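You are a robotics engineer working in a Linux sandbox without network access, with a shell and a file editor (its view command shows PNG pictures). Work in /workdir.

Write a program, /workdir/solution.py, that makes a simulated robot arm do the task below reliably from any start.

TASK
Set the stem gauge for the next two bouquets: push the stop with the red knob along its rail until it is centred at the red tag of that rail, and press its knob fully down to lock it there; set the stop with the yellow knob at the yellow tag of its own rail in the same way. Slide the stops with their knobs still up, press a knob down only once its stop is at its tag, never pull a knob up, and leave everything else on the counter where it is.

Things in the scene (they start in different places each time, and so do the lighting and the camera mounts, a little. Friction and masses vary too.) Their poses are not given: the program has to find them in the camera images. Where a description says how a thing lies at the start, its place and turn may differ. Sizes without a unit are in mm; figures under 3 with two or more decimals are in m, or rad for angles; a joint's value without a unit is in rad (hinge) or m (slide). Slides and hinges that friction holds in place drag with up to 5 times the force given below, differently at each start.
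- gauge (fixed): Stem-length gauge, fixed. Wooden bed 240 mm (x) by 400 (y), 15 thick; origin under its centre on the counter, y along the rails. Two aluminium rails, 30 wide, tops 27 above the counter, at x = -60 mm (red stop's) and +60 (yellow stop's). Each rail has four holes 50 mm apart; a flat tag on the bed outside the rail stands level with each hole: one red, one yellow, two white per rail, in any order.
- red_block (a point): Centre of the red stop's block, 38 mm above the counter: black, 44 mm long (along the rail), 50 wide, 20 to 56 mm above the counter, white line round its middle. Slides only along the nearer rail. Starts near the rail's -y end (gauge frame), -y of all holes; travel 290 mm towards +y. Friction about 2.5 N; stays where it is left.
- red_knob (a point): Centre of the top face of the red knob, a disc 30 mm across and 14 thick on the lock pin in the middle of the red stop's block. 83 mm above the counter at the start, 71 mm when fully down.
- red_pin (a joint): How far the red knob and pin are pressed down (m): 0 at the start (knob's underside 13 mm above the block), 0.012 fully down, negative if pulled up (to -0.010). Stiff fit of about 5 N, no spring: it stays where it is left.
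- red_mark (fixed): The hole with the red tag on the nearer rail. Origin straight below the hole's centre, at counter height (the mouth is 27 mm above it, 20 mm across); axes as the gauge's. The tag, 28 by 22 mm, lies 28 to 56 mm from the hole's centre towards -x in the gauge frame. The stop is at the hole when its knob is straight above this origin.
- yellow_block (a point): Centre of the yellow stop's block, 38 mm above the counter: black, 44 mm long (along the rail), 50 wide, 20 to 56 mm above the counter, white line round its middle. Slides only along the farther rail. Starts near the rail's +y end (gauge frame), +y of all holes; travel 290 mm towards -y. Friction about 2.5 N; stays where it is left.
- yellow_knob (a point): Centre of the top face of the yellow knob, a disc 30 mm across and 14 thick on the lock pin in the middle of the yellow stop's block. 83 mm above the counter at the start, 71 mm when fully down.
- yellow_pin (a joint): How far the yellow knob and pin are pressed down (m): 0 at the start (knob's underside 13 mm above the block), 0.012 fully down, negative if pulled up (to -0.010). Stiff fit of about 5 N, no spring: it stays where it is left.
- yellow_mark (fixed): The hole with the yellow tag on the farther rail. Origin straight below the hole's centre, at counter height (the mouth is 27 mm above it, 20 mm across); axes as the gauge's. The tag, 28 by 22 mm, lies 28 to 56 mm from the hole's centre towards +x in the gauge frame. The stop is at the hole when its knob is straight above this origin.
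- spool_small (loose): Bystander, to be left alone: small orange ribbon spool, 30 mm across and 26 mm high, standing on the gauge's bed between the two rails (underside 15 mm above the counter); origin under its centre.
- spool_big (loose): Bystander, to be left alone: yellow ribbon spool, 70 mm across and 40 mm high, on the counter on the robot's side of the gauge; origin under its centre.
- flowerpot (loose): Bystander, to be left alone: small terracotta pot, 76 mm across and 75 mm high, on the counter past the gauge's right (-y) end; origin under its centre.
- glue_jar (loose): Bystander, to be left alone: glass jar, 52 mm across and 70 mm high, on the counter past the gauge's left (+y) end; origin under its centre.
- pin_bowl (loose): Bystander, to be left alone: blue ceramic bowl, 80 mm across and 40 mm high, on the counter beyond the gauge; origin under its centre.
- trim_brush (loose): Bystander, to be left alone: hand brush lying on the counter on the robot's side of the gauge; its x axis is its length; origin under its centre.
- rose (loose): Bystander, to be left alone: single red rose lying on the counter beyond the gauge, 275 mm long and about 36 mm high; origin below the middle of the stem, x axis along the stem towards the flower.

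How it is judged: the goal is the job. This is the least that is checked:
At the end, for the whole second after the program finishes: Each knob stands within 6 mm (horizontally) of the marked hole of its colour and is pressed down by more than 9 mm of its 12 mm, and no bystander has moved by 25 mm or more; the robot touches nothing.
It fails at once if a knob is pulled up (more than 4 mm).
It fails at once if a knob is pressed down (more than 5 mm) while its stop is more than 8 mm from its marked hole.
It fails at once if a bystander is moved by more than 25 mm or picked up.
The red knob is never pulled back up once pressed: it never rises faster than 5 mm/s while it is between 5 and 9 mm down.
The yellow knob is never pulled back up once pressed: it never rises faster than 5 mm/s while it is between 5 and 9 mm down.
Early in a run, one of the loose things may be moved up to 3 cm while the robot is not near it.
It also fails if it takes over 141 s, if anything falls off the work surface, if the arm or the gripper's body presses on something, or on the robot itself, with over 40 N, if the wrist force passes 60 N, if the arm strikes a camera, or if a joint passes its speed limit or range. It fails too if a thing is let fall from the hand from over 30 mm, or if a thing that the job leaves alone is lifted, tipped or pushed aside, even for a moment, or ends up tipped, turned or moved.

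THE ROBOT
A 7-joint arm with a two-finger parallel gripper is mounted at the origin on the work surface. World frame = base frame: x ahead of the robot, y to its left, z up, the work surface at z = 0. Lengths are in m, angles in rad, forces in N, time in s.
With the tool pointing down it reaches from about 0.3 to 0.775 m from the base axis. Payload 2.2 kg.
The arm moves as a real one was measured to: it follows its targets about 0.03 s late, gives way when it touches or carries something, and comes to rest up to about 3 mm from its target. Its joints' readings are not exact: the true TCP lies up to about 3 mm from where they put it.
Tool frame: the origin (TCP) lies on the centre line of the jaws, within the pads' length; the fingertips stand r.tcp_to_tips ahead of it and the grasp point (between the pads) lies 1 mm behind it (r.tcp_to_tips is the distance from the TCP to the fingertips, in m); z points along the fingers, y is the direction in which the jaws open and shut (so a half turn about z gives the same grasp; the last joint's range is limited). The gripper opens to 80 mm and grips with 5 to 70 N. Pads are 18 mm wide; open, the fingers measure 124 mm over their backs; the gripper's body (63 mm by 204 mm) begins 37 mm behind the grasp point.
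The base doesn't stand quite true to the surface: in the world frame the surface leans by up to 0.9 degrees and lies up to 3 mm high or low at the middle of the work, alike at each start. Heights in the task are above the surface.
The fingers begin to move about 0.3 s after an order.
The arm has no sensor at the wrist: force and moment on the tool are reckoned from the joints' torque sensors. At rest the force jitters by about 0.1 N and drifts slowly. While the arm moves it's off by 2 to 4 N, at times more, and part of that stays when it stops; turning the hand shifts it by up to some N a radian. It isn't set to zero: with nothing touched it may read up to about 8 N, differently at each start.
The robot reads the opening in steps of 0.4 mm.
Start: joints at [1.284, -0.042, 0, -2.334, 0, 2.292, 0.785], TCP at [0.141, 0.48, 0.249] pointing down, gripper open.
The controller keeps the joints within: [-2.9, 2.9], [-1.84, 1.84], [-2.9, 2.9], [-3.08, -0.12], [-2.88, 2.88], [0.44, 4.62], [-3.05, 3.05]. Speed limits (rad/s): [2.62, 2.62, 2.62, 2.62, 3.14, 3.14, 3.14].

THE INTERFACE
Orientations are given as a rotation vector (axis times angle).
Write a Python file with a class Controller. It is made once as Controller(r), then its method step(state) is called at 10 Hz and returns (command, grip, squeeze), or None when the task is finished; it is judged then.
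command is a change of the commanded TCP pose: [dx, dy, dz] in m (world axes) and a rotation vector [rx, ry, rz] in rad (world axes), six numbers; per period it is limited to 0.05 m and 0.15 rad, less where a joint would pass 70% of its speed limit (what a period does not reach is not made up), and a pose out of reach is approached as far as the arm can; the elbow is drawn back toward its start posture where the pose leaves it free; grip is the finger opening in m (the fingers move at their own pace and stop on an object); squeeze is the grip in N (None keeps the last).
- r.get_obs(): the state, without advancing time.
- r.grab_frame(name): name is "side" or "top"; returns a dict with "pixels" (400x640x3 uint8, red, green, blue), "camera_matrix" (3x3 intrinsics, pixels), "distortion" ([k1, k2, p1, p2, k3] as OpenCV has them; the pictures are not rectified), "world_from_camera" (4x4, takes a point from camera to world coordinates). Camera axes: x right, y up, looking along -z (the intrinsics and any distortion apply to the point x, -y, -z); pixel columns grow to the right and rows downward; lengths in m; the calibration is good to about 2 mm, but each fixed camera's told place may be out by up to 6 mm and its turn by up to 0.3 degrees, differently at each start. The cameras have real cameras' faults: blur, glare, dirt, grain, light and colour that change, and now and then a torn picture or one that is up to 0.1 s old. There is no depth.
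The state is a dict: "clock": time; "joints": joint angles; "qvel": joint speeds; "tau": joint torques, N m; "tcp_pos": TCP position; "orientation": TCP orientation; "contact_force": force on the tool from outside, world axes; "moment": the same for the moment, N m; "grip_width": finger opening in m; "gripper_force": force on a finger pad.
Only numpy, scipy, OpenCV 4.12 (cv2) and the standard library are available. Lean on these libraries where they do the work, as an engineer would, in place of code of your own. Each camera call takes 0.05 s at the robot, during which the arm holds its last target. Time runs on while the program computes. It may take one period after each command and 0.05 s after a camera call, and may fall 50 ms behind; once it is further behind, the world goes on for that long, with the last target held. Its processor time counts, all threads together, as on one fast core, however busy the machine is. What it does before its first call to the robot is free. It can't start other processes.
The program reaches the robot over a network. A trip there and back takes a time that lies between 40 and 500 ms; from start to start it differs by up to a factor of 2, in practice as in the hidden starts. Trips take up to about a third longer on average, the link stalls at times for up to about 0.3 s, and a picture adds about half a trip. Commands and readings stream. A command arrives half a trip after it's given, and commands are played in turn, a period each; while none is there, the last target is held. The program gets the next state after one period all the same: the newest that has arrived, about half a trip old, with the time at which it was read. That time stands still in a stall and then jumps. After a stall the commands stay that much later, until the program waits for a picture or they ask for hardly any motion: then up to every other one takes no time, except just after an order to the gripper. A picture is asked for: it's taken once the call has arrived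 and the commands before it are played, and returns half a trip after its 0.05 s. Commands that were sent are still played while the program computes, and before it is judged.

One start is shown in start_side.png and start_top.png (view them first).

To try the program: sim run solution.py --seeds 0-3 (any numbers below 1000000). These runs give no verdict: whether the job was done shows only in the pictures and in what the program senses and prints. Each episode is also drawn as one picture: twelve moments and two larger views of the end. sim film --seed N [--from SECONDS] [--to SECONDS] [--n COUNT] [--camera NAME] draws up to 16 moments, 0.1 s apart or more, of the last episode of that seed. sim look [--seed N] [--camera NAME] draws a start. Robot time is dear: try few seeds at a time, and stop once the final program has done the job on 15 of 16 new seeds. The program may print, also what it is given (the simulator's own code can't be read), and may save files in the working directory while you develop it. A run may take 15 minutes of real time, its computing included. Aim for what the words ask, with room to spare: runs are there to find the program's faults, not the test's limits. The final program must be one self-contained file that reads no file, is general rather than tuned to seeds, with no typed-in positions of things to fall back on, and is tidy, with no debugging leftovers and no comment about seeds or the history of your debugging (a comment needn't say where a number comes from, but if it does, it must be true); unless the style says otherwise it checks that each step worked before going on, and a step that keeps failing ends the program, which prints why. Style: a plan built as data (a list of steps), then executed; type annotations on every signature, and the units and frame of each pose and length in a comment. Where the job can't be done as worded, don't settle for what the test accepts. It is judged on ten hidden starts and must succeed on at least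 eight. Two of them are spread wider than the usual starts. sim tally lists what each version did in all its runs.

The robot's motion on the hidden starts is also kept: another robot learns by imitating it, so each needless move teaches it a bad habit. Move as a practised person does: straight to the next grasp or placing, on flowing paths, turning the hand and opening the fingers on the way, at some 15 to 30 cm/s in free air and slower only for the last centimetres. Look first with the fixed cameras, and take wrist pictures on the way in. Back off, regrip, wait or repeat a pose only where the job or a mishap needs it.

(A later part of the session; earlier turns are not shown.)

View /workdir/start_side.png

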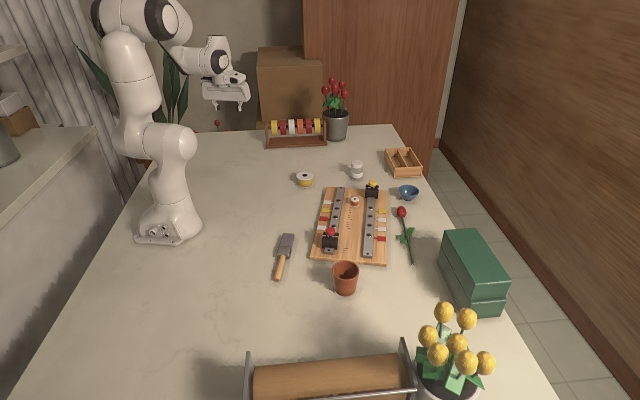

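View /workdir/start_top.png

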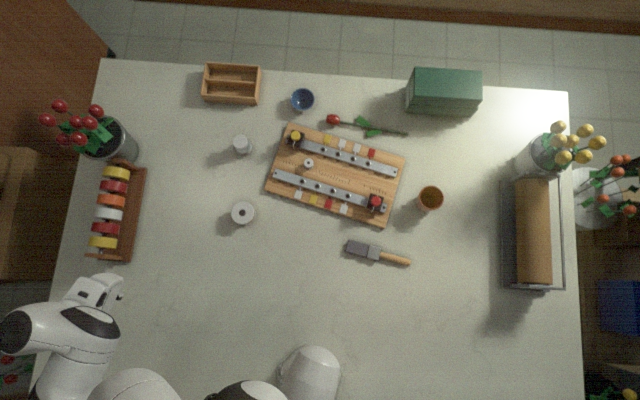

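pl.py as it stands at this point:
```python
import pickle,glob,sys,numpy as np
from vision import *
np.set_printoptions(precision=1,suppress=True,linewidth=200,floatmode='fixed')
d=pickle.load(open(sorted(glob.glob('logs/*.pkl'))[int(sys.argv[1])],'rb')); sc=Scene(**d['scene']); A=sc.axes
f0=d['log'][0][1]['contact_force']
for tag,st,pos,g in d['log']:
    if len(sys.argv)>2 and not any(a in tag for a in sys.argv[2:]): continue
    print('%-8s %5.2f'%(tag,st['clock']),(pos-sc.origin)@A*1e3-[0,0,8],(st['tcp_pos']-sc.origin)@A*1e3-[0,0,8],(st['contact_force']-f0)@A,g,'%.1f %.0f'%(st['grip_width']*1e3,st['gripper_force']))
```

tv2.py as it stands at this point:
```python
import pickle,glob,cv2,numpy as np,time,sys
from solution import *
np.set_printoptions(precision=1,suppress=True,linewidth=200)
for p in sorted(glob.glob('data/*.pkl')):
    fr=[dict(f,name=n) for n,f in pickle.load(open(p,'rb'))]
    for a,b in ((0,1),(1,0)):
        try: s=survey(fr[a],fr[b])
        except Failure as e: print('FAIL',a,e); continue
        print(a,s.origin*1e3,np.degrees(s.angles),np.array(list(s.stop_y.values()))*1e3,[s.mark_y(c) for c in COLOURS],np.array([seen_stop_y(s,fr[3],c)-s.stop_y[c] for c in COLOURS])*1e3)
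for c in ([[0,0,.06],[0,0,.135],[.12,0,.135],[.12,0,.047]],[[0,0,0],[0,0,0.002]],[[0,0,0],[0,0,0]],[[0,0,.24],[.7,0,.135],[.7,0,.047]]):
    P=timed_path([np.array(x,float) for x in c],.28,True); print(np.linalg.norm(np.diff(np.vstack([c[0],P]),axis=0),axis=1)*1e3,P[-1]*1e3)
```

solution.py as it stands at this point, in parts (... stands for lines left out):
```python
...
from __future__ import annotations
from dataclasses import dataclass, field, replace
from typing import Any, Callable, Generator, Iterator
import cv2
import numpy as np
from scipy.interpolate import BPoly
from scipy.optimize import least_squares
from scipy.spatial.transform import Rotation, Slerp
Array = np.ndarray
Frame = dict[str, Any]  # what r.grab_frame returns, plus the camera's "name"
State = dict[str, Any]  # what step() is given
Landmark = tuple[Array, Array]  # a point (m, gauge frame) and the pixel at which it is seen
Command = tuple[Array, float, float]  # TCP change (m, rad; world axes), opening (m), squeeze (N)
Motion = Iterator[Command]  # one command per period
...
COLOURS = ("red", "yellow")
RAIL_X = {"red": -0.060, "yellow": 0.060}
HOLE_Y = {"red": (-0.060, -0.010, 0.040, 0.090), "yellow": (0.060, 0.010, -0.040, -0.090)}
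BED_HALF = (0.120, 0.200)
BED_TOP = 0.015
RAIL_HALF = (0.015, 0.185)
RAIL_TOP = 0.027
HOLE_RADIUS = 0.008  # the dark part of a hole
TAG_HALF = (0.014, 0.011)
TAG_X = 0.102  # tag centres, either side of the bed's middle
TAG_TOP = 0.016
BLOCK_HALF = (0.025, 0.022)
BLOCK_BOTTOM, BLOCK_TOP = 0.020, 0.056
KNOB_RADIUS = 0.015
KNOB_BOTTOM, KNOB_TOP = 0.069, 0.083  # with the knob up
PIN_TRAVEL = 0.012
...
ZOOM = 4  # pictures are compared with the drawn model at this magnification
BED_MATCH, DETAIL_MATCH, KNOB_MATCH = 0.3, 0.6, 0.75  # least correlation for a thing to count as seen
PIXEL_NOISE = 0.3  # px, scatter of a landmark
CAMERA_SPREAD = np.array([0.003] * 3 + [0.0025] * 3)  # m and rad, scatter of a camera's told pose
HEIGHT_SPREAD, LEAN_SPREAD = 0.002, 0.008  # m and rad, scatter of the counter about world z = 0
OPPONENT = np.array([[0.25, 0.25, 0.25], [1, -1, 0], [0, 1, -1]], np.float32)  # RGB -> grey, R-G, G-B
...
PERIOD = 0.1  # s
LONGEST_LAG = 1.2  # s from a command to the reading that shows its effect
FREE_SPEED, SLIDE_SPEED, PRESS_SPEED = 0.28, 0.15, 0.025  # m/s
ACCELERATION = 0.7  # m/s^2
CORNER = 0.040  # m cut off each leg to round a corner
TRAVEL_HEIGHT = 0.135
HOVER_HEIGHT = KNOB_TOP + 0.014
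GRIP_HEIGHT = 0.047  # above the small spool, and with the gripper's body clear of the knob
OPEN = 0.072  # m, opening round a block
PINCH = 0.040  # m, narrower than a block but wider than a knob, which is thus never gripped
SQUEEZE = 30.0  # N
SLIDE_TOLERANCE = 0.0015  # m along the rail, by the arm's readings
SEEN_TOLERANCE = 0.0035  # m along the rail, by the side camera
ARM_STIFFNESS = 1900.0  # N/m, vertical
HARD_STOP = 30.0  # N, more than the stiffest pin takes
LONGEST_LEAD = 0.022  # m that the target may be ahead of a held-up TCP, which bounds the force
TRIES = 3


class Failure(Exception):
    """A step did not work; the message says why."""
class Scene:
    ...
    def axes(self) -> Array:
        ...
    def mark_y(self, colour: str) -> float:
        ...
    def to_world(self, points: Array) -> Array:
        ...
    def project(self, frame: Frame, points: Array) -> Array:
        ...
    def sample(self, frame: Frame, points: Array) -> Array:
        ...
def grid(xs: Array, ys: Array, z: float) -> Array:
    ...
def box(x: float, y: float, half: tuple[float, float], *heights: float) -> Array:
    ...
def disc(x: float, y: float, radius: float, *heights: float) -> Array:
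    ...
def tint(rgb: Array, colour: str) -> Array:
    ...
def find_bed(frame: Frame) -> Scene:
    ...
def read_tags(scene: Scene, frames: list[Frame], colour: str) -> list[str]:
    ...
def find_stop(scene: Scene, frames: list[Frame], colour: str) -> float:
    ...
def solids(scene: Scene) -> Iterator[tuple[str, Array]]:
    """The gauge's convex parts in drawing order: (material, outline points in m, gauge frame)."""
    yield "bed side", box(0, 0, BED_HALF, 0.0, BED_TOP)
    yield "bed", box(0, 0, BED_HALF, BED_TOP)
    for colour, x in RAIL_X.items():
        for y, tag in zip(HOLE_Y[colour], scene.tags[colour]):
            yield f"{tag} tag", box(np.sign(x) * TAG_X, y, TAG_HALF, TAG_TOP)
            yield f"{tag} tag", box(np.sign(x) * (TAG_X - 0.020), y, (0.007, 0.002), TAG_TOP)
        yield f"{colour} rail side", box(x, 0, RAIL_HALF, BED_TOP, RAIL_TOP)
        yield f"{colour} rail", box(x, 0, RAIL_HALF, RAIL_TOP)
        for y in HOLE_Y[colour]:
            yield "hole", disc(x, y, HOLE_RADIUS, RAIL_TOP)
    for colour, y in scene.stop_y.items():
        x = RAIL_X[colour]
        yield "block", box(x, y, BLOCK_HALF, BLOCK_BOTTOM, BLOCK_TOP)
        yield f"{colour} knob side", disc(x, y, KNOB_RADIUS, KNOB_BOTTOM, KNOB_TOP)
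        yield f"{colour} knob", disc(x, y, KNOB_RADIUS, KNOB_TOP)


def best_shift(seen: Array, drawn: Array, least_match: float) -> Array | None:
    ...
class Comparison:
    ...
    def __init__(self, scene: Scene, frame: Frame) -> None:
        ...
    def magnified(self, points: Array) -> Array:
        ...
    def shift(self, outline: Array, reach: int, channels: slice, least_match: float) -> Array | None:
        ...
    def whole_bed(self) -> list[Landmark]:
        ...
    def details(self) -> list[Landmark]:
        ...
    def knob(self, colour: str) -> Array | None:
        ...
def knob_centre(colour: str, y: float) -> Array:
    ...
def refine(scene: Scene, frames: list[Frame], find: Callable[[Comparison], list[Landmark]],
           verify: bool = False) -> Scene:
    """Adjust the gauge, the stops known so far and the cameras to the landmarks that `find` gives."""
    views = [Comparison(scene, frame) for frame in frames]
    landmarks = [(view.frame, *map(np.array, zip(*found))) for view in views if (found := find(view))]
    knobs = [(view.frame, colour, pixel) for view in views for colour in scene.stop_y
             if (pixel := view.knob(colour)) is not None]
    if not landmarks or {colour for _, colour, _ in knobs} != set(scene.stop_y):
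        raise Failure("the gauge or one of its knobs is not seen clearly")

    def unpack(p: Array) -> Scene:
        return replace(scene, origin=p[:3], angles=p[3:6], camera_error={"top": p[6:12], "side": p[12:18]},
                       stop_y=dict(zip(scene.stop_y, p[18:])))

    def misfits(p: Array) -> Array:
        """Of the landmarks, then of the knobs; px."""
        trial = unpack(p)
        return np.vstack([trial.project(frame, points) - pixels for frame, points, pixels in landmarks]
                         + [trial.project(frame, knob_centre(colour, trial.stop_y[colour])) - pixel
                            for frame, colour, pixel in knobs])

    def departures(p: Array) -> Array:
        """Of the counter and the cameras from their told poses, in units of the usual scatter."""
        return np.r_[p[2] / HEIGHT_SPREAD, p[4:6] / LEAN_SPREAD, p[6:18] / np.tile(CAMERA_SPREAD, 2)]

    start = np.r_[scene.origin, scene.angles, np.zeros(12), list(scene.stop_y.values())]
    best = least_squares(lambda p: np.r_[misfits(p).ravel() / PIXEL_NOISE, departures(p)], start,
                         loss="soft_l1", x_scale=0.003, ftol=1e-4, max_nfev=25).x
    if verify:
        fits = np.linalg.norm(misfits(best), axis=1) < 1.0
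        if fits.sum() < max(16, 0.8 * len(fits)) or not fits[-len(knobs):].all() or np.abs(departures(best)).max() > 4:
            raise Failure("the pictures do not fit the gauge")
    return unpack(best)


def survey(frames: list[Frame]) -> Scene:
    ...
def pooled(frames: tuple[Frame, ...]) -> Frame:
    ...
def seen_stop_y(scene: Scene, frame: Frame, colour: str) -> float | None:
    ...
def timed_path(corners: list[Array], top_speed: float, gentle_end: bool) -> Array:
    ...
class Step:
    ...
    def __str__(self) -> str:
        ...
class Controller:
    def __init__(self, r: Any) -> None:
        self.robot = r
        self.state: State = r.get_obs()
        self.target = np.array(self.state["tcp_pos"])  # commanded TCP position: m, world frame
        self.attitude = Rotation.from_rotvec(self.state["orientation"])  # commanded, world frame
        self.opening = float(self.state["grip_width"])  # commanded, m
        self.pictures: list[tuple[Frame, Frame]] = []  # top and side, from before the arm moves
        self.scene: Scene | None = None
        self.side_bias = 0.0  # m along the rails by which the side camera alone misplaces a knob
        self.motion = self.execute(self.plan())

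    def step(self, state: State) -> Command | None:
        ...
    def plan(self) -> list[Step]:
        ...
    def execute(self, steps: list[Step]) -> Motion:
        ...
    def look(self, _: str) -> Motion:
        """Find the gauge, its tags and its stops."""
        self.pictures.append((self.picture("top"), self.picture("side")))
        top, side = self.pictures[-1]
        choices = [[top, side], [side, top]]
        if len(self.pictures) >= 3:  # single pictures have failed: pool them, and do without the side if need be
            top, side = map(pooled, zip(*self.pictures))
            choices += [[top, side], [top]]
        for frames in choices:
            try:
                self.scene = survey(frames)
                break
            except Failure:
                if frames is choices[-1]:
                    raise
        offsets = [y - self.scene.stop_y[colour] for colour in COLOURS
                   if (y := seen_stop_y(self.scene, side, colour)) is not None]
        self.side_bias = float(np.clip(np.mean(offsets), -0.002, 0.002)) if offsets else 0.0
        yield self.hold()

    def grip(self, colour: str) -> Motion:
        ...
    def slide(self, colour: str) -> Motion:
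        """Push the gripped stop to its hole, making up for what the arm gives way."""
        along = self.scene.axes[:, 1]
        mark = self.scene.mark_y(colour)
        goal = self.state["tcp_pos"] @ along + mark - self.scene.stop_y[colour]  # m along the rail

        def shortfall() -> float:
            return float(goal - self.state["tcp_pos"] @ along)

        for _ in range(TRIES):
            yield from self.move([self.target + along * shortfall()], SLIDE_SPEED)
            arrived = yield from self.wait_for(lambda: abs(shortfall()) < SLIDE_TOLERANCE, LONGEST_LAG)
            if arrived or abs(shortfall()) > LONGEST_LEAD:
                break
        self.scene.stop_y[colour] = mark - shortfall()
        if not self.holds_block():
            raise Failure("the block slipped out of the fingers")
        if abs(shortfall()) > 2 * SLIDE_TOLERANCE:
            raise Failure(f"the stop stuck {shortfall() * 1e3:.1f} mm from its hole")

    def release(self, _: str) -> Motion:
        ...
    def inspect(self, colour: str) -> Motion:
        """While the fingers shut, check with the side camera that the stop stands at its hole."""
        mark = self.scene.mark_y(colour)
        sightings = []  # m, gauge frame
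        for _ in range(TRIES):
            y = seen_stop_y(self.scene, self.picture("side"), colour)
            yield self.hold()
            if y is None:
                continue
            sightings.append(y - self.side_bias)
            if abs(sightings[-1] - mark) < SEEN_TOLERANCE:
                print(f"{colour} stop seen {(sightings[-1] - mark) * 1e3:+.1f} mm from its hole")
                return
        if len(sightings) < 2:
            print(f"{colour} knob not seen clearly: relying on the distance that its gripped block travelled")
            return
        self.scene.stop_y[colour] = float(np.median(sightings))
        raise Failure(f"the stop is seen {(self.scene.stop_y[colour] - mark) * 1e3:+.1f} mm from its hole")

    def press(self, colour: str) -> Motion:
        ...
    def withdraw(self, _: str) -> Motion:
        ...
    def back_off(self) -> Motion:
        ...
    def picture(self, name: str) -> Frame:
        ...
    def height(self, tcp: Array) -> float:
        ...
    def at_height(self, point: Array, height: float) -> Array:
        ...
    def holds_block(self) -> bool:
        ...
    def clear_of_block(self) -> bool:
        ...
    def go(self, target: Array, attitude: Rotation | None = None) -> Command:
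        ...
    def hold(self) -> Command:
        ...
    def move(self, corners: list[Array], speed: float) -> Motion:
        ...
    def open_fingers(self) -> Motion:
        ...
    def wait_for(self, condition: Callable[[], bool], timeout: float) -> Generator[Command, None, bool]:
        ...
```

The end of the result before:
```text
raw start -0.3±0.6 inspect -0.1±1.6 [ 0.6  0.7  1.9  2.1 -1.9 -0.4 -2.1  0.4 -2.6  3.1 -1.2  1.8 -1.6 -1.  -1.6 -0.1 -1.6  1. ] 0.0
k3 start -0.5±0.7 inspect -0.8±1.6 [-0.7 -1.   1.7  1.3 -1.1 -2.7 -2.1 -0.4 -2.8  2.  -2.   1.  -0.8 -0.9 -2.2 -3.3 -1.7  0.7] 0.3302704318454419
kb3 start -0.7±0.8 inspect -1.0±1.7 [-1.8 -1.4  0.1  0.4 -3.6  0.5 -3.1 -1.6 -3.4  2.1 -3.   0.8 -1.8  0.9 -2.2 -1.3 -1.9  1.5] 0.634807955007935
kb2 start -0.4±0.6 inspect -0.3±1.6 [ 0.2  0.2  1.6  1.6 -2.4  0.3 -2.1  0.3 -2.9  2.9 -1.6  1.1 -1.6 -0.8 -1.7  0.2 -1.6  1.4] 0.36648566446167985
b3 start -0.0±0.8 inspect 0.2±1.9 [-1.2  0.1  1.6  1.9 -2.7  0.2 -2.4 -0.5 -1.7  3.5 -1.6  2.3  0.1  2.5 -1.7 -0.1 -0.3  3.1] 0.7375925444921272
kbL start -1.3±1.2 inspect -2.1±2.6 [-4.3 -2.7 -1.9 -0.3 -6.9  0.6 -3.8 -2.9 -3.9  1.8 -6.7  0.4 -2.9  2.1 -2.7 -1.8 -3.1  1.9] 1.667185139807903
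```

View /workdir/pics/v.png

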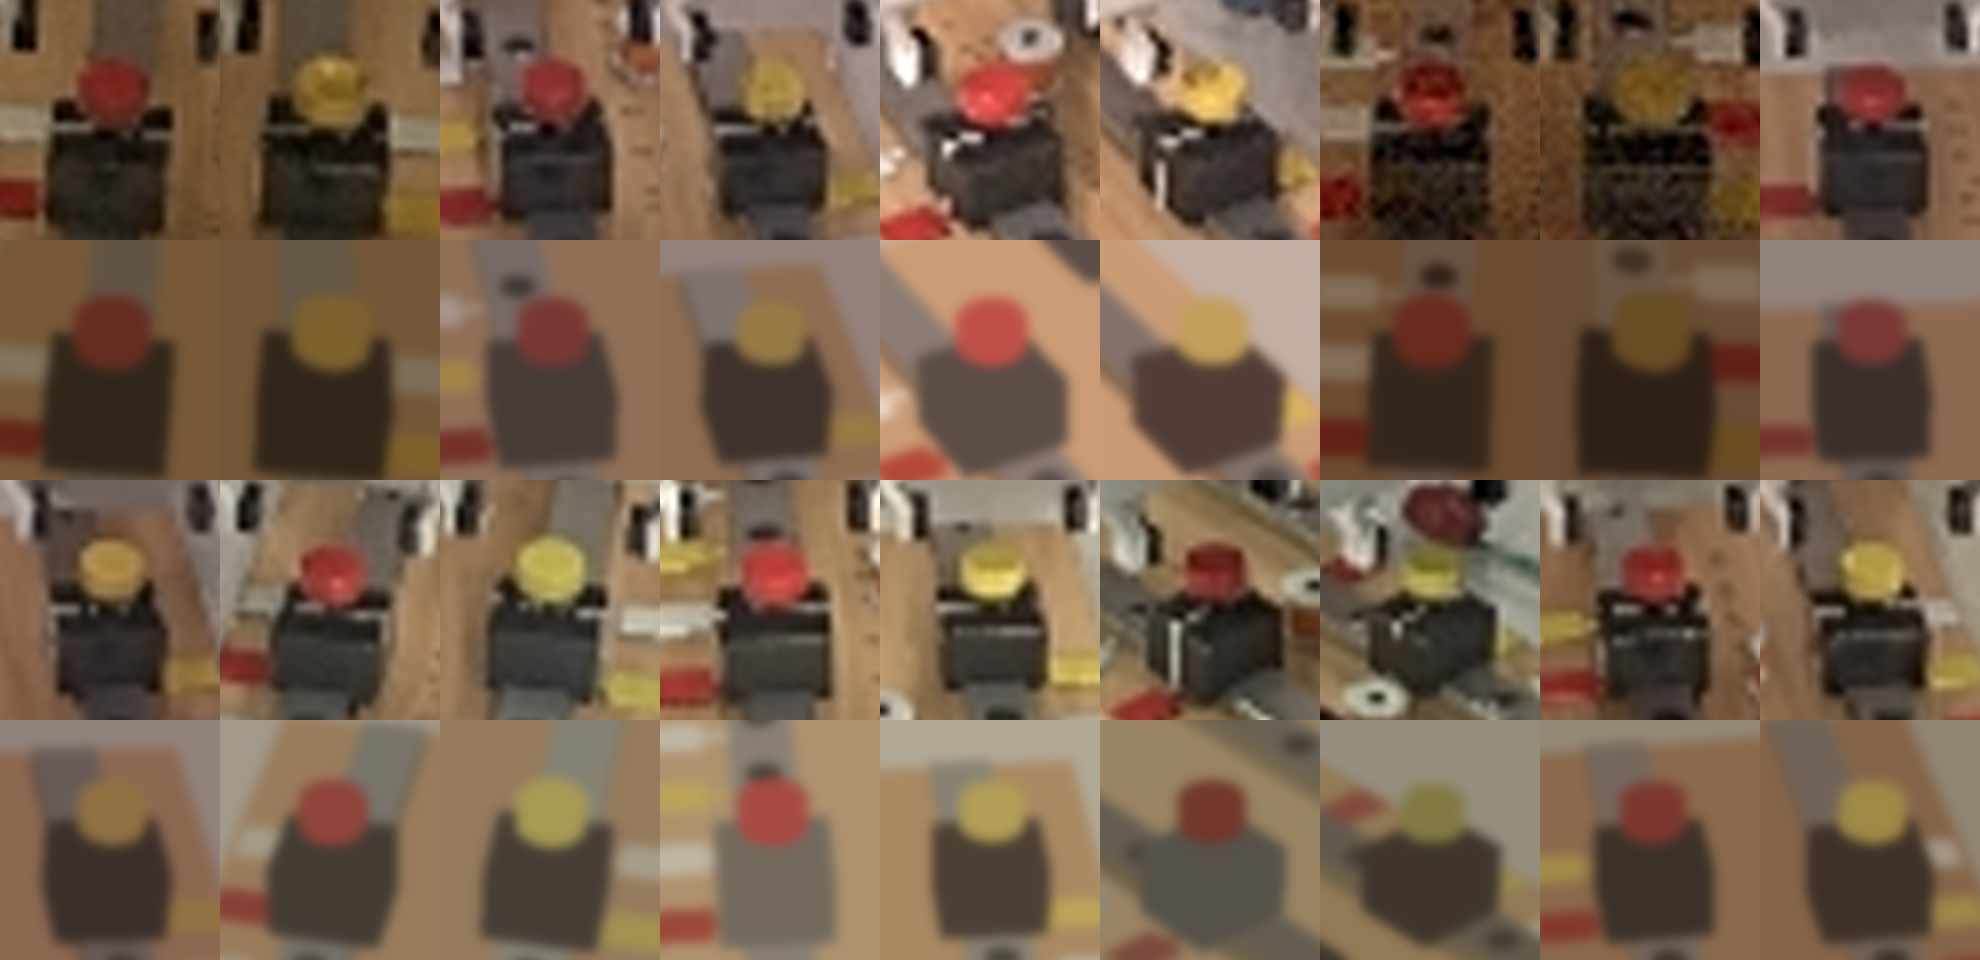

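```bash
cd /workdir; python3 - <<'E'
s=open('solution.py').read()
s=s.replace('''        yield f"{colour} knob side", disc(x, y, KNOB_RADIUS, KNOB_BOTTOM, KNOB_TOP)
        yield f"{colour} knob", disc(x, y, KNOB_RADIUS, KNOB_TOP)
''','''        yield f"{colour} knob", disc(x, y, KNOB_RADIUS, KNOB_BOTTOM, KNOB_TOP)
''').replace('yield "block",','yield f"{colour} block",')
open('solution.py','w').write(s)
E
cat > fin2.py <<'E'
import pickle,glob,cv2,numpy as np,sys
import solution as S
from solution import *
def it(sc,f,c,y):
    for k in range(3): y=seen_stop_y(replace(sc,stop_y={**sc.stop_y,c:y}),f,c) if y is not None else None
    return np.nan if y is None else y
for p in sorted(glob.glob('logs/*.pkl'))[-int(sys.argv[1]):]:
    d=pickle.load(open(p,'rb')); fr=[f for _,f in d['frames']]
    if len(fr)>6: continue
    S.KNOB_TOP,S.KNOB_BOTTOM=.083,.069
    s0=survey(fr[:2]); sc=replace(s0,stop_y={c:s0.mark_y(c) for c in COLOURS}); A=Scene(**d['scene']).axes
    L=d['log']; tags=[l[0] for l in L]
    a=[i for i in range(1,len(L)) if tags[i]=='slide' and tags[i-1]!='slide']; b=[i for i in range(1,len(L)) if tags[i]=='release' and tags[i-1]!='release']
    for k,c in enumerate(COLOURS):
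        S.KNOB_TOP,S.KNOB_BOTTOM=.083,.069
        sg=1-2*k; m=sc.mark_y(c)
        y0=it(s0,fr[0],c,s0.stop_y[c]); ins=it(sc,fr[2+k],c,m)
        S.KNOB_TOP,S.KNOB_BOTTOM=.071,.057
        yt=it(sc,fr[-2],c,m); ys=it(sc,fr[-1],c,m)
        enc=(L[b[k]+4][1]['tcp_pos']-L[a[k]+2][1]['tcp_pos'])@A[:,1]
        fy=np.median([(l[1]['contact_force']-L[a[k]+2][1]['contact_force'])@A[:,1] for l in L[a[k]+7:b[k]]])
        print('%-6s dist %5.0f  overshoot: enc %5.1f inspect %5.1f final top %5.1f side %5.1f | top travel-enc %5.1f  F %.1f'%(c,(m-s0.stop_y[c])*sg*1e3,(enc-(m-s0.stop_y[c]))*sg*1e3,(ins-m)*sg*1e3,(yt-m)*sg*1e3,(ys-m)*sg*1e3,(yt-y0-enc)*sg*1e3,-fy*sg))
E
python3 fin2.py 8
```

```text
red    dist   177  overshoot: enc   0.9 inspect   0.5 final top  -0.1 side  -1.0 | top travel-enc  -0.5  F 0.4
yellow dist   109  overshoot: enc   0.4 inspect  -0.6 final top  -0.4 side  -0.6 | top travel-enc  -0.8  F 2.6
red    dist   101  overshoot: enc   0.8 inspect   1.8 final top   1.7 side   1.2 | top travel-enc   0.7  F -0.7
yellow dist    49  overshoot: enc  -0.4 inspect  -1.9 final top  -0.7 side  -1.4 | top travel-enc   0.1  F 4.9
red    dist   145  overshoot: enc  -0.1 inspect  -1.8 final top  -1.1 side  -0.5 | top travel-enc  -1.4  F 3.9
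yellow dist   130  overshoot: enc  -0.3 inspect   0.4 final top  -0.8 side  -1.2 | top travel-enc  -0.4  F 3.2
red    dist   110  overshoot: enc   0.3 inspect  -1.8 final top  -0.0 side   1.9 | top travel-enc  -0.4  F -1.5
yellow dist   208  overshoot: enc  -0.6 inspect  -0.3 final top  -0.3 side  -3.3 | top travel-enc  -0.0  F 4.4
red    dist   196  overshoot: enc   0.1 inspect  -2.2 final top  -0.6 side   0.1 | top travel-enc  -0.9  F 3.9
yellow dist    61  overshoot: enc  -1.2 inspect  -3.0 final top  -1.5 side  -3.2 | top travel-enc  -0.2  F 3.2
red    dist   173  overshoot: enc   0.2 inspect  -1.1 final top  -0.9 side  -1.2 | top travel-enc  -0.9  F 3.3
yellow dist    95  overshoot: enc  -0.5 inspect  -1.7 final top  -1.4 side  -1.1 | top travel-enc  -1.0  F 3.2
red    dist    64  overshoot: enc  -0.3 inspect  -1.5 final top  -0.0 side  -0.5 | top travel-enc   0.0  F 5.0
yellow dist    77  overshoot: enc  -1.1 inspect   0.9 final top  -0.6 side  -1.3 | top travel-enc   0.4  F 3.3
```

```bash
cd /workdir; python3 - <<'E'
s=open('solution.py').read()
def rep(a,b):
    global s
    assert s.count(a)==1,a
    s=s.replace(a,b)
rep('''        self.side_bias = 0.0  # m along the rails by which the side camera alone misplaces a knob
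''','')
a=s.index('        offsets = [y -'); b=s.index('        yield self.hold()',a); s=s[:a]+s[b:]
rep('''            sightings.append(y - self.side_bias)
            if abs(sightings[-1] - mark) < SEEN_TOLERANCE:
                print(f"{colour} stop seen {(sightings[-1] - mark) * 1e3:+.1f} mm from its hole")
                return
''','''            if abs(y - mark) < SEEN_TOLERANCE:
                print(f"{colour} stop seen {(y - mark) * 1e3:+.1f} mm from its hole")
                return
            sightings.append(y)
''')
rep("SEEN_TOLERANCE = 0.0035","SEEN_TOLERANCE = 0.004")
rep("HARD_STOP = 30.0","HARD_STOP = 33.0")
rep('''        for _ in range(TRIES):
            yield from self.move([self.target + along * shortfall()], SLIDE_SPEED)
''','''        for _ in range(2 * TRIES):
            yield from self.move([self.target + along * shortfall()], SLIDE_SPEED)
''')
rep('''            if arrived or abs(shortfall()) > LONGEST_LEAD:
''','''            next_lead = (self.target - self.state["tcp_pos"]) @ along + shortfall()  # m
            if arrived or abs(next_lead) > LONGEST_LEAD:
''')
rep('''    """Adjust the gauge, the stops known so far and the cameras to the landmarks that `find` gives."""''','''    """Adjust the gauge, the stops known so far and the cameras to the landmarks that `find` gives.

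    With `verify`, a fit that leaves landmarks unexplained or needs an unlikely camera pose fails.
    """''')
rep('''        if fits.sum() < max(16, 0.8 * len(fits)) or not fits[-len(knobs):].all() or np.abs(departures(best)).max() > 4:
''','''        explained = fits.sum() >= max(16, 0.8 * len(fits)) and fits[-len(knobs):].all()
        if not explained or np.abs(departures(best)).max() > 4:
''')
open('solution.py','w').write(s)
E
cat solution.py; awk 'length>120' solution.py; OMP_NUM_THREADS=1 OPENBLAS_NUM_THREADS=1 python3 stress.py 'data/*.pkl' | cut -c1-150
```

```text
"""Set the two stops of a stem-length gauge at their tags and lock them.

A drawn model of the gauge is fitted to both fixed cameras. Each stop is then gripped by its
block, across the rail, and pushed by the distance seen between knob and hole, so that offsets
of the cameras and of the arm cancel. A picture confirms its place, and the shut fingertips
press the knob down until they feel its end stop.
"""
from __future__ import annotations

from dataclasses import dataclass, field, replace
from typing import Any, Callable, Generator, Iterator

import cv2
import numpy as np
from scipy.interpolate import BPoly
from scipy.optimize import least_squares
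from scipy.spatial.transform import Rotation, Slerp

Array = np.ndarray
Frame = dict[str, Any]  # what r.grab_frame returns, plus the camera's "name"
State = dict[str, Any]  # what step() is given
Landmark = tuple[Array, Array]  # a point (m, gauge frame) and the pixel at which it is seen
Command = tuple[Array, float, float]  # TCP change (m, rad; world axes), opening (m), squeeze (N)
Motion = Iterator[Command]  # one command per period

# ---- The gauge: lengths in m, gauge frame (origin on the counter, y along the rails) ----
COLOURS = ("red", "yellow")
RAIL_X = {"red": -0.060, "yellow": 0.060}
HOLE_Y = {"red": (-0.060, -0.010, 0.040, 0.090), "yellow": (0.060, 0.010, -0.040, -0.090)}
BED_HALF = (0.120, 0.200)
BED_TOP = 0.015
RAIL_HALF = (0.015, 0.185)
RAIL_TOP = 0.027
HOLE_RADIUS = 0.008  # the dark part of a hole
TAG_HALF = (0.014, 0.011)
TAG_X = 0.102  # tag centres, either side of the bed's middle
TAG_TOP = 0.016
BLOCK_HALF = (0.025, 0.022)
BLOCK_BOTTOM, BLOCK_TOP = 0.020, 0.056
KNOB_RADIUS = 0.015
KNOB_BOTTOM, KNOB_TOP = 0.069, 0.083  # with the knob up
PIN_TRAVEL = 0.012

# ---- Vision ----
ZOOM = 4  # pictures are compared with the drawn model at this magnification
BED_MATCH, DETAIL_MATCH, KNOB_MATCH = 0.3, 0.6, 0.75  # least correlation for a thing to count as seen
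PIXEL_NOISE = 0.3  # px, scatter of a landmark
CAMERA_SPREAD = np.array([0.003] * 3 + [0.0025] * 3)  # m and rad, scatter of a camera's told pose
HEIGHT_SPREAD, LEAN_SPREAD = 0.002, 0.008  # m and rad, scatter of the counter about world z = 0
OPPONENT = np.array([[0.25, 0.25, 0.25], [1, -1, 0], [0, 1, -1]], np.float32)  # RGB -> grey, R-G, G-B

# ---- Motion: heights are of the fingertips above the counter, in m ----
PERIOD = 0.1  # s
LONGEST_LAG = 1.2  # s from a command to the reading that shows its effect
FREE_SPEED, SLIDE_SPEED, PRESS_SPEED = 0.28, 0.15, 0.025  # m/s
ACCELERATION = 0.7  # m/s^2
CORNER = 0.040  # m cut off each leg to round a corner
TRAVEL_HEIGHT = 0.135
HOVER_HEIGHT = KNOB_TOP + 0.014
GRIP_HEIGHT = 0.047  # above the small spool, and with the gripper's body clear of the knob
OPEN = 0.072  # m, opening round a block
PINCH = 0.040  # m, narrower than a block but wider than a knob, which is thus never gripped
SQUEEZE = 30.0  # N
SLIDE_TOLERANCE = 0.0015  # m along the rail, by the arm's readings
SEEN_TOLERANCE = 0.004  # m along the rail, by the side camera
ARM_STIFFNESS = 1900.0  # N/m, vertical
HARD_STOP = 33.0  # N, more than the stiffest pin takes
LONGEST_LEAD = 0.022  # m that the target may be ahead of a held-up TCP, which bounds the force
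TRIES = 3


class Failure(Exception):
    """A step did not work; the message says why."""


@dataclass(frozen=True)
class Scene:
    """What is known of the gauge and of the cameras."""

    origin: Array  # gauge origin: m, world frame
    angles: Array  # yaw about z, then lean about the gauge's y and x: rad
    stop_y: dict[str, float] = field(default_factory=dict)  # stops' centres: m, gauge frame
    tags: dict[str, list[str]] = field(default_factory=dict)  # per rail, tag colours in HOLE_Y's order
    camera_error: dict[str, Array] = field(default_factory=dict)  # shift (m), turn (rad): world axes

    @property
    def axes(self) -> Array:
        """Rotation matrix from the gauge frame to the world frame."""
        return Rotation.from_euler("ZYX", self.angles).as_matrix()

    def mark_y(self, colour: str) -> float:
        """Where a stop belongs: m, gauge frame."""
        return HOLE_Y[colour][self.tags[colour].index(colour)]

    def to_world(self, points: Array) -> Array:
        """Points (..., 3) in m, from the gauge frame to the world frame."""
        return np.asarray(points) @ self.axes.T + self.origin

    def project(self, frame: Frame, points: Array) -> Array:
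        """Pixels (..., 2) at which points (..., 3; m, gauge frame) appear in a picture."""
        error = self.camera_error.get(frame["name"], np.zeros(6))
        pose = frame["world_from_camera"]
        turn = Rotation.from_rotvec(error[3:]).as_matrix() @ pose[:3, :3]
        local = (self.to_world(points) - pose[:3, 3] - error[:3]) @ turn * [1, -1, -1]
        pixels, _ = cv2.projectPoints(local.reshape(-1, 3), np.zeros(3), np.zeros(3),
                                      frame["camera_matrix"], frame["distortion"])
        return pixels.reshape(local.shape[:-1] + (2,))

    def sample(self, frame: Frame, points: Array) -> Array:
        """RGB colours (rows, columns, 3) seen at a grid of points (m, gauge frame)."""
        pixels = self.project(frame, points).astype(np.float32)
        return cv2.remap(frame["pixels"].astype(np.float32), pixels, None, cv2.INTER_LINEAR,
                         borderMode=cv2.BORDER_REPLICATE)


def grid(xs: Array, ys: Array, z: float) -> Array:
    """Level grid of points (len(xs), len(ys), 3); m, in the caller's frame."""
    x, y = np.meshgrid(xs, ys, indexing="ij")
    return np.stack([x, y, np.full_like(x, z)], axis=-1)


def box(x: float, y: float, half: tuple[float, float], *heights: float) -> Array:
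    """Corners of a level rectangle at each height; m, gauge frame."""
    return np.array([[x + i * half[0], y + j * half[1], z] for i in (-1, 1) for j in (-1, 1) for z in heights])


def disc(x: float, y: float, radius: float, *heights: float) -> Array:
    """Points round a level circle at each height; m, gauge frame."""
    angles = np.linspace(0, 2 * np.pi, 20, endpoint=False)
    return np.array([[x + radius * np.cos(a), y + radius * np.sin(a), z] for a in angles for z in heights])


def tint(rgb: Array, colour: str) -> Array:
    """How red or yellow RGB values (..., 3) are, whatever their brightness."""
    red, green, blue = np.moveaxis(rgb, -1, 0)
    excess = red - green if colour == "red" else green - blue - np.abs(red - green)
    return excess / (red + green + blue + 40)


def find_bed(frame: Frame) -> Scene:
    """Rough pose of the gauge: match its pattern of wood and rails in a plan view of the counter."""
    cell = 0.005  # m per cell of the plan view
    xs, ys = np.arange(0.1, 1.05, cell), np.arange(-0.7, 0.7, cell)  # m, world frame
    rgb = Scene(np.zeros(3), np.zeros(3)).sample(frame, grid(xs, ys, BED_TOP))
    warmth = (rgb[..., 0] - rgb[..., 2]) / (rgb.sum(axis=-1) + 40)
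    span = np.arange(-48, 49) * cell
    around = grid(span, span, 0.0)
    candidates = []
    for yaw in np.radians(np.arange(-88, 90, 2)):
        x, y, _ = np.abs(np.moveaxis(around @ Rotation.from_euler("z", yaw).as_matrix(), -1, 0))
        bed = (x < BED_HALF[0]) & (y < BED_HALF[1])
        rails = (np.abs(x - RAIL_X["yellow"]) < RAIL_HALF[0]) & (y < RAIL_HALF[1])
        scores = cv2.matchTemplate(warmth, (bed & ~rails).astype(np.float32), cv2.TM_CCOEFF_NORMED)
        _, score, _, (column, row) = cv2.minMaxLoc(scores)
        candidates.append((score, xs[row] + span[-1], ys[column] + span[-1], yaw))
    score, x, y, yaw = max(candidates)
    if score < 0.4:
        raise Failure("the gauge is not to be seen")
    return Scene(np.array([x, y, 0.0]), np.array([yaw, 0.0, 0.0]))


def read_tags(scene: Scene, frames: list[Frame], colour: str) -> list[str]:
    """Colours of one rail's four tags, in HOLE_Y's order."""
    patch = np.linspace(-0.005, 0.005, 5)
    x = np.sign(RAIL_X[colour]) * TAG_X
    rgb = np.array([[scene.sample(frame, grid(x + patch, y + patch, TAG_TOP)).mean(axis=(0, 1))
                     for y in HOLE_Y[colour]] for frame in frames])
    tags = ["white"] * 4
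    for name in COLOURS:
        tints = tint(rgb, name).mean(axis=0)
        second, first = np.argsort(tints)[-2:]
        if tints[first] - tints[second] < 0.02 or tags[first] != "white":
            raise Failure(f"the tags of the {colour} stop's rail cannot be told apart")
        tags[first] = name
    return tags


def find_stop(scene: Scene, frames: list[Frame], colour: str) -> float:
    """Rough place of a stop between its rail's end and first hole (m, gauge frame), by its knob's colour."""
    ys = np.linspace(np.sign(HOLE_Y[colour][0]) * RAIL_HALF[1], HOLE_Y[colour][0], 125)
    strip = grid(RAIL_X[colour] + np.linspace(-0.008, 0.008, 7), ys, KNOB_TOP - 0.003)
    tints = np.array([tint(scene.sample(frame, strip), colour) for frame in frames])
    profile = np.convolve(tints.mean(axis=(0, 1)), np.hanning(35), "same")
    return float(ys[np.argmax(profile)])


def solids(scene: Scene) -> Iterator[tuple[str, Array]]:
    """The gauge's convex parts in drawing order: (material, outline points in m, gauge frame)."""
    yield "bed side", box(0, 0, BED_HALF, 0.0, BED_TOP)
    yield "bed", box(0, 0, BED_HALF, BED_TOP)
    for colour, x in RAIL_X.items():
        for y, tag in zip(HOLE_Y[colour], scene.tags[colour]):
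            yield f"{tag} tag", box(np.sign(x) * TAG_X, y, TAG_HALF, TAG_TOP)
            yield f"{tag} tag", box(np.sign(x) * (TAG_X - 0.020), y, (0.007, 0.002), TAG_TOP)
        yield f"{colour} rail side", box(x, 0, RAIL_HALF, BED_TOP, RAIL_TOP)
        yield f"{colour} rail", box(x, 0, RAIL_HALF, RAIL_TOP)
        for y in HOLE_Y[colour]:
            yield "hole", disc(x, y, HOLE_RADIUS, RAIL_TOP)
    for colour, y in scene.stop_y.items():
        x = RAIL_X[colour]
        yield f"{colour} block", box(x, y, BLOCK_HALF, BLOCK_BOTTOM, BLOCK_TOP)
        yield f"{colour} knob", disc(x, y, KNOB_RADIUS, KNOB_BOTTOM, KNOB_TOP)


def best_shift(seen: Array, drawn: Array, least_match: float) -> Array | None:
    """Shift (px) of a drawn patch from the middle of a larger seen one, or None if it is not found there."""
    scores = cv2.matchTemplate(seen, drawn, cv2.TM_CCOEFF_NORMED)
    _, score, _, (column, row) = cv2.minMaxLoc(scores)
    reach = len(scores) // 2
    if score < least_match or max(abs(column - reach), abs(row - reach)) == reach:
        return None
    peak = [(line[0] - line[2]) / (2 * (line[0] - 2 * line[1] + line[2]) - 1e-9)
            for line in (scores[row, column - 1:column + 2], scores[row - 1:row + 2, column])]
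    return (np.array([column, row]) + peak - reach) / ZOOM


class Comparison:
    """A picture's view of the gauge beside a drawing of the scene in the picture's own colours."""

    def __init__(self, scene: Scene, frame: Frame) -> None:
        self.scene, self.frame = scene, frame
        outline = scene.project(frame, box(0, 0, BED_HALF, 0.0, KNOB_TOP))
        self.corner = np.floor(outline.min(axis=0)) - 16  # px
        size = np.ceil(outline.max(axis=0) + 16 - self.corner).astype(int) * ZOOM
        magnify = np.c_[ZOOM * np.eye(2), -ZOOM * self.corner]
        seen = cv2.warpAffine(frame["pixels"], magnify, tuple(size), flags=cv2.INTER_CUBIC,
                              borderMode=cv2.BORDER_REPLICATE)
        labels = np.zeros(seen.shape[:2], np.uint8)
        materials = {"counter": 0}
        for material, points in solids(scene):
            hull = cv2.convexHull(np.round(self.magnified(points) * 16).astype(np.int32))
            cv2.fillConvexPoly(labels, hull, materials.setdefault(material, len(materials)), shift=4)
        palette = np.array([cv2.mean(seen, cv2.compare(labels, label, cv2.CMP_EQ))[:3]
                            for label in materials.values()], np.float32)
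        self.seen = cv2.transform(seen.astype(np.float32), OPPONENT)
        self.drawn = cv2.GaussianBlur((palette @ OPPONENT.T)[labels], (0, 0), 0.7 * ZOOM)

    def magnified(self, points: Array) -> Array:
        """Magnified pixels at which points (m, gauge frame) are drawn."""
        return (self.scene.project(self.frame, points) - self.corner) * ZOOM

    def shift(self, outline: Array, reach: int, channels: slice, least_match: float) -> Array | None:
        """How far (px, up to reach) the part within an outline (m, gauge frame) is seen from where it is drawn."""
        corners = self.magnified(outline)
        left, top = np.round(corners.min(axis=0)).astype(int) - 2 * ZOOM
        right, bottom = np.round(corners.max(axis=0)).astype(int) + 2 * ZOOM + 1
        margin = reach * ZOOM
        return best_shift(self.seen[top - margin:bottom + margin, left - margin:right + margin, channels],
                          self.drawn[top:bottom, left:right, channels], least_match)

    def whole_bed(self) -> list[Landmark]:
        """The bed's corners, roughly, by a wide search for the bed as a whole."""
        corners = box(0, 0, BED_HALF, BED_TOP)
        shift = self.shift(corners, 10, slice(0, 3), BED_MATCH)
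        return [] if shift is None else list(zip(corners, self.scene.project(self.frame, corners) + shift))

    def details(self) -> list[Landmark]:
        """Those of the bed's corners, tags and holes that are seen."""
        outlines = [box(x, y, (0.012, 0.012), z) for x, y, z in box(0, 0, BED_HALF, BED_TOP)]
        for colour, x in RAIL_X.items():
            outlines += [box(np.sign(x) * TAG_X, y, TAG_HALF, TAG_TOP) for y in HOLE_Y[colour]]
            outlines += [box(x, y, (0.012, 0.010), RAIL_TOP) for y in HOLE_Y[colour]]
        return [(outline.mean(axis=0), self.scene.project(self.frame, outline.mean(axis=0)) + shift)
                for outline in outlines if (shift := self.shift(outline, 4, slice(0, 3), DETAIL_MATCH)) is not None]

    def knob(self, colour: str) -> Array | None:
        """Pixel of a knob's centre; found by hue alone, so that shadows and the hand matter little."""
        outline = disc(RAIL_X[colour], self.scene.stop_y[colour], KNOB_RADIUS, KNOB_BOTTOM, KNOB_TOP)
        shift = self.shift(outline, 4, slice(1, 3), KNOB_MATCH)
        return None if shift is None else self.scene.project(self.frame, outline.mean(axis=0)) + shift


def knob_centre(colour: str, y: float) -> Array:
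    """Centre of a raised knob whose stop is at y; m, gauge frame."""
    return np.array([RAIL_X[colour], y, (KNOB_BOTTOM + KNOB_TOP) / 2])


def refine(scene: Scene, frames: list[Frame], find: Callable[[Comparison], list[Landmark]],
           verify: bool = False) -> Scene:
    """Adjust the gauge, the stops known so far and the cameras to the landmarks that `find` gives.

    With `verify`, a fit that leaves landmarks unexplained or needs an unlikely camera pose fails.
    """
    views = [Comparison(scene, frame) for frame in frames]
    landmarks = [(view.frame, *map(np.array, zip(*found))) for view in views if (found := find(view))]
    knobs = [(view.frame, colour, pixel) for view in views for colour in scene.stop_y
< truncated lines 287-334 >
...s and holes of one picture, or None if it is not seen."""
    view = Comparison(scene, frame)
    pixel, details = view.knob(colour), view.details()
    if pixel is None or len(details) < 6:
        return None
    pixel = pixel - np.median([seen - scene.project(frame, point) for point, seen in details], axis=0)
    y, nudge = scene.stop_y[colour], 0.01
    expected, nudged = scene.project(frame, np.array([knob_centre(colour, y), knob_centre(colour, y + nudge)]))
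    along = nudged - expected
    return float(y + nudge * (pixel - expected) @ along / (along @ along))


def timed_path(corners: list[Array], top_speed: float, gentle_end: bool) -> Array:
    """TCP positions, one per period, from rest to rest along rounded corners; m, world frame."""
    share = np.linspace(0, 1, 60)[1:]
    pieces = [corners[0][None]]
    for before, corner, after in zip(corners, corners[1:], corners[2:]):
        enter, leave = (corner + (end - corner) * min(0.49, CORNER / (np.linalg.norm(end - corner) + 1e-9))
                        for end in (before, after))
        pieces.append(np.linspace(pieces[-1][-1], enter, 200)[1:])
        pieces.append(BPoly(np.array([enter, corner, leave])[:, None], [0, 1])(share))
    points = np.vstack(pieces + [np.linspace(pieces[-1][-1], corners[-1], 200)[1:]])

    steps = np.diff(points, axis=0)
    lengths = np.linalg.norm(steps, axis=1) + 1e-12
    distance = np.r_[0, np.cumsum(lengths)]
    curvature = np.linalg.norm(np.diff(steps / lengths[:, None], axis=0), axis=1) / lengths[1:]
    limit = np.r_[0, np.minimum(top_speed, np.sqrt(ACCELERATION / (curvature + 1e-9))), 0]
    if gentle_end:
        limit = np.minimum(limit, 0.035 + 3.0 * (distance[-1] - distance))
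    gain = 2 * ACCELERATION * distance  # of speed squared
    speed = np.sqrt(np.minimum(np.minimum.accumulate(limit**2 - gain) + gain,
                               np.minimum.accumulate((limit**2 + gain)[::-1])[::-1] - gain).clip(0))
    times = np.r_[0, np.cumsum(2 * lengths / (speed[1:] + speed[:-1] + 1e-9))]
    ticks = np.linspace(0, times[-1], int(times[-1] / PERIOD) + 2)[1:]
    return np.column_stack([np.interp(ticks, times, axis) for axis in points.T])


@dataclass(frozen=True)
class Step:
    """One entry of the plan."""

    action: Callable[[str], Motion]
    colour: str = ""  # the stop it works on, if any
    go_back: int = 0  # how many steps earlier the plan resumes if this one fails
    tries: int = TRIES

    def __str__(self) -> str:
        return f"{self.action.__name__} {self.colour}".strip()


class Controller:
    def __init__(self, r: Any) -> None:
        self.robot = r
        self.state: State = r.get_obs()
        self.target = np.array(self.state["tcp_pos"])  # commanded TCP position: m, world frame
        self.attitude = Rotation.from_rotvec(self.state["orientation"])  # commanded, world frame
        self.opening = float(self.state["grip_width"])  # commanded, m
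        self.pictures: list[tuple[Frame, Frame]] = []  # top and side, from before the arm moves
        self.scene: Scene | None = None
        self.motion = self.execute(self.plan())

    def step(self, state: State) -> Command | None:
        self.state = state
        return next(self.motion, None)

    # ---- The plan ----

    def plan(self) -> list[Step]:
        steps = [Step(self.look, tries=6)]
        for colour in COLOURS:
            steps += [Step(self.grip, colour),
                      Step(self.slide, colour, go_back=1),
                      Step(self.release, colour),
                      Step(self.inspect, colour, go_back=3),
                      Step(self.press, colour)]
        return steps + [Step(self.withdraw)]

    def execute(self, steps: list[Step]) -> Motion:
        """Run the steps in turn; one that keeps failing ends the program."""
        failures = [0] * len(steps)
        index = 0
        while index < len(steps):
            step = steps[index]
            try:
                yield from step.action(step.colour)
                index += 1
            except Failure as why:
                failures[index] += 1
                print(f"{step} failed: {why}")
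                yield from self.back_off()
                if failures[index] == step.tries:
                    print(f"giving up: {step} failed {step.tries} times")
                    return
                index -= step.go_back
        print("both stops are set and locked")

    # ---- The steps ----

    def look(self, _: str) -> Motion:
        """Find the gauge, its tags and its stops."""
        self.pictures.append((self.picture("top"), self.picture("side")))
        top, side = self.pictures[-1]
        choices = [[top, side], [side, top]]
        if len(self.pictures) >= 3:  # single pictures have failed: pool them, and do without the side if need be
            top, side = map(pooled, zip(*self.pictures))
            choices += [[top, side], [top]]
        for frames in choices:
            try:
                self.scene = survey(frames)
                break
            except Failure:
                if frames is choices[-1]:
                    raise
        yield self.hold()

    def grip(self, colour: str) -> Motion:
        """Come down over a stop and close on the sides of its block."""
        across, along, up = self.scene.axes.T
        block = self.scene.to_world([RAIL_X[colour], self.scene.stop_y[colour], 0.0])
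        corners = [self.at_height(block, TRAVEL_HEIGHT), self.at_height(block, GRIP_HEIGHT)]
        if np.linalg.norm(self.at_height(self.target, TRAVEL_HEIGHT) - corners[0]) < CORNER:
            corners.pop(0)
            yield from self.open_fingers()
        elif self.height(self.target) < TRAVEL_HEIGHT:
            corners.insert(0, self.at_height(self.target, TRAVEL_HEIGHT))
        self.opening = OPEN
        path = timed_path([self.target] + corners, FREE_SPEED, gentle_end=True)
        downwards = Rotation.from_matrix(np.column_stack([along, across, -up]))
        turn = Slerp([0, 1], Rotation.concatenate([self.attitude, downwards]))
        for done, point in enumerate(path, start=1):
            if done >= len(path) - 1:  # the fingers start late, so they close after the hand has arrived
                self.opening = PINCH
            turned = (1 - np.cos(np.pi * min(1.0, done / (0.7 * len(path))))) / 2
            yield self.go(point, turn(turned))
        if not (yield from self.wait_for(self.holds_block, LONGEST_LAG + 1.0)):
            raise Failure(f"the fingers closed to {self.state['grip_width'] * 1e3:.0f} mm, not on the block")
        if abs(self.height(self.state["tcp_pos"]) - GRIP_HEIGHT) > 0.005:
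            raise Failure("the hand did not get down to the block")

    def slide(self, colour: str) -> Motion:
        """Push the gripped stop to its hole, making up for what the arm gives way."""
        along = self.scene.axes[:, 1]
        mark = self.scene.mark_y(colour)
        goal = self.state["tcp_pos"] @ along + mark - self.scene.stop_y[colour]  # m along the rail

        def shortfall() -> float:
            return float(goal - self.state["tcp_pos"] @ along)

        for _ in range(2 * TRIES):
            yield from self.move([self.target + along * shortfall()], SLIDE_SPEED)
            arrived = yield from self.wait_for(lambda: abs(shortfall()) < SLIDE_TOLERANCE, LONGEST_LAG)
            next_lead = (self.target - self.state["tcp_pos"]) @ along + shortfall()  # m
            if arrived or abs(next_lead) > LONGEST_LEAD:
                break
        self.scene.stop_y[colour] = mark - shortfall()
        if not self.holds_block():
            raise Failure("the block slipped out of the fingers")
        if abs(shortfall()) > 2 * SLIDE_TOLERANCE:
            raise Failure(f"the stop stuck {shortfall() * 1e3:.1f} mm from its hole")

    def release(self, _: str) -> Motion:
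        """Let go of the block and rise straight over the knob, shutting the fingers once past it."""
        hover = self.at_height(self.state["tcp_pos"], HOVER_HEIGHT)
        self.opening = OPEN - 0.008
        if not (yield from self.wait_for(self.clear_of_block, LONGEST_LAG + 1.0)):
            raise Failure("the fingers did not open")
        for command in self.move([hover], FREE_SPEED):
            yield command
            if self.height(self.target) > KNOB_BOTTOM:
                self.opening = 0.0

    def inspect(self, colour: str) -> Motion:
        """While the fingers shut, check with the side camera that the stop stands at its hole."""
        mark = self.scene.mark_y(colour)
        sightings = []  # m, gauge frame
        for _ in range(TRIES):
            y = seen_stop_y(self.scene, self.picture("side"), colour)
            yield self.hold()
            if y is None:
                continue
            if abs(y - mark) < SEEN_TOLERANCE:
                print(f"{colour} stop seen {(y - mark) * 1e3:+.1f} mm from its hole")
                return
            sightings.append(y)
        if len(sightings) < 2:
            print(f"{colour} knob not seen clearly: relying on the distance that its gripped block travelled")
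            return
        self.scene.stop_y[colour] = float(np.median(sightings))
        raise Failure(f"the stop is seen {(self.scene.stop_y[colour] - mark) * 1e3:+.1f} mm from its hole")

    def press(self, colour: str) -> Motion:
        """Press the knob to its end stop.

        Readings come late, so the target goes no deeper than the arm needs in order to overcome
        the pin's drag, with some force to spare, at the end of the pin's travel.
        """
        if not (yield from self.wait_for(lambda: self.state["grip_width"] < 2 * KNOB_RADIUS, LONGEST_LAG + 1.0)):
            raise Failure("the fingers did not shut")
        up = self.scene.axes[:, 2]
        unloaded = self.state["contact_force"] @ up  # N
        start = self.state["clock"]
        knob_top, touched, drag = KNOB_TOP, False, 0.0  # m above the counter; whether it was felt; N
        while (elapsed := self.state["clock"] - start) < 8.0:
            height = self.height(self.state["tcp_pos"])
            load = self.state["contact_force"] @ up - unloaded
            if not touched and height < KNOB_TOP + 0.010 and (self.state["gripper_force"] > 1.0 or load > 8.0):
                knob_top, touched = height, True
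            sunk = knob_top - height if touched else 0.0
            if sunk < PIN_TRAVEL - 0.003:
                drag = max(drag, load)
            if load > HARD_STOP or (sunk > PIN_TRAVEL - 0.0015 and load > drag + 4.0):
                if sunk < PIN_TRAVEL / 2 and height > KNOB_TOP - PIN_TRAVEL + 0.004:
                    raise Failure(f"the knob jammed {sunk * 1e3:.1f} mm down")
                print(f"{colour} knob pressed {sunk * 1e3:.1f} mm, end stop felt at {load:.0f} N")
                return
            force = max(drag, 10.0) + 8.0 + 6.0 * max(0.0, elapsed - 3.0)  # N, rising if no end stop is felt
            floor = max(knob_top - PIN_TRAVEL - force / ARM_STIFFNESS, height - LONGEST_LEAD)
            yield self.go(self.target - up * np.clip(self.height(self.target) - floor, 0.0, PRESS_SPEED * PERIOD))
        raise Failure("no end stop was felt")

    def withdraw(self, _: str) -> Motion:
        """Lift the hand clear of the gauge."""
        yield from self.move([self.at_height(self.target, TRAVEL_HEIGHT)], FREE_SPEED)
        if not (yield from self.wait_for(lambda: self.height(self.state["tcp_pos"]) > HOVER_HEIGHT, LONGEST_LAG)):
            raise Failure("the hand did not rise")

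    def back_off(self) -> Motion:
        """After a failure: free whatever is held and rise above the knobs."""
        if self.scene is None or self.height(self.target) > HOVER_HEIGHT - 0.001:
            return
        if self.opening > 0.0:
            yield from self.open_fingers()
        yield from self.move([self.at_height(self.state["tcp_pos"], HOVER_HEIGHT)], SLIDE_SPEED)
        yield from self.wait_for(lambda: self.height(self.state["tcp_pos"]) > HOVER_HEIGHT - 0.003, LONGEST_LAG)

    # ---- Sensing ----

    def picture(self, name: str) -> Frame:
        return {**self.robot.grab_frame(name), "name": name}

    def height(self, tcp: Array) -> float:
        """Height of the fingertips above the counter (m) for a TCP position (m, world frame)."""
        return float((tcp - self.scene.origin) @ self.scene.axes[:, 2]) - self.robot.tcp_to_tips

    def at_height(self, point: Array, height: float) -> Array:
        """TCP position straight over a point (both m, world frame) with the fingertips at a height (m)."""
        return point + self.scene.axes[:, 2] * (height - self.height(point))

    def holds_block(self) -> bool:
        return abs(self.state["grip_width"] - 2 * BLOCK_HALF[0]) < 0.003 and self.state["gripper_force"] > SQUEEZE / 2

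    def clear_of_block(self) -> bool:
        return self.state["grip_width"] > 2 * BLOCK_HALF[0] + 0.001 and self.state["gripper_force"] < SQUEEZE / 2

    # ---- Moving ----

    def go(self, target: Array, attitude: Rotation | None = None) -> Command:
        """The command that takes the TCP's target to a pose (m, world frame) in one period."""
        attitude = self.attitude if attitude is None else attitude
        change = np.r_[target - self.target, (attitude * self.attitude.inv()).as_rotvec()]
        self.target, self.attitude = target, attitude
        return change, self.opening, SQUEEZE

    def hold(self) -> Command:
        return self.go(self.target)

    def move(self, corners: list[Array], speed: float) -> Motion:
        """Follow a path through TCP positions (m, world frame) at up to a speed (m/s)."""
        for point in timed_path([self.target] + corners, speed, gentle_end=False):
            yield self.go(point)

    def open_fingers(self) -> Motion:
        self.opening = OPEN
        yield from self.wait_for(self.clear_of_block, LONGEST_LAG + 1.0)

    def wait_for(self, condition: Callable[[], bool], timeout: float) -> Generator[Command, None, bool]:
        """Hold still until a condition is met; False if it is not within the timeout (s)."""
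        deadline = self.state["clock"] + timeout
        while not condition():
            if self.state["clock"] > deadline:
                return False
            yield self.hold()
        return True
[0.81, 0.89, 0.82, 0.8, 0.78, 0.77, 0.75, 0.75, 0.74, 0.73]
sidelead 10 / 10 worst slide err [0.  0.1 0.2] origin [0.1 0.2 0.4] z 0.0 []
calib 20 / 20 worst slide err [0.3 0.3 0.5] origin [5.1 5.6 6.2] z 1.4 []
glare 20 / 20 worst slide err [1.3 1.4 3.5] origin [4.  4.8 6.4] z 4.7 []
dirt 20 / 20 worst slide err [1.  1.1 1.1] origin [ 3.2  3.8 24.1] z 1.7 []
tear 10 / 30 worst slide err [0.8 0.9 5. ] origin [ 7.2  7.9 16.8] z 0.5 ['the pictures do not fit the gauge', 'the pictures do not fit the gauge', 't
blur 5 / 10 worst slide err [0.7 0.9 1.8] origin [1.9 2.3 2.4] z 1.2 ['the pictures do not fit the gauge', 'the gauge or one of its knobs is not seen
```

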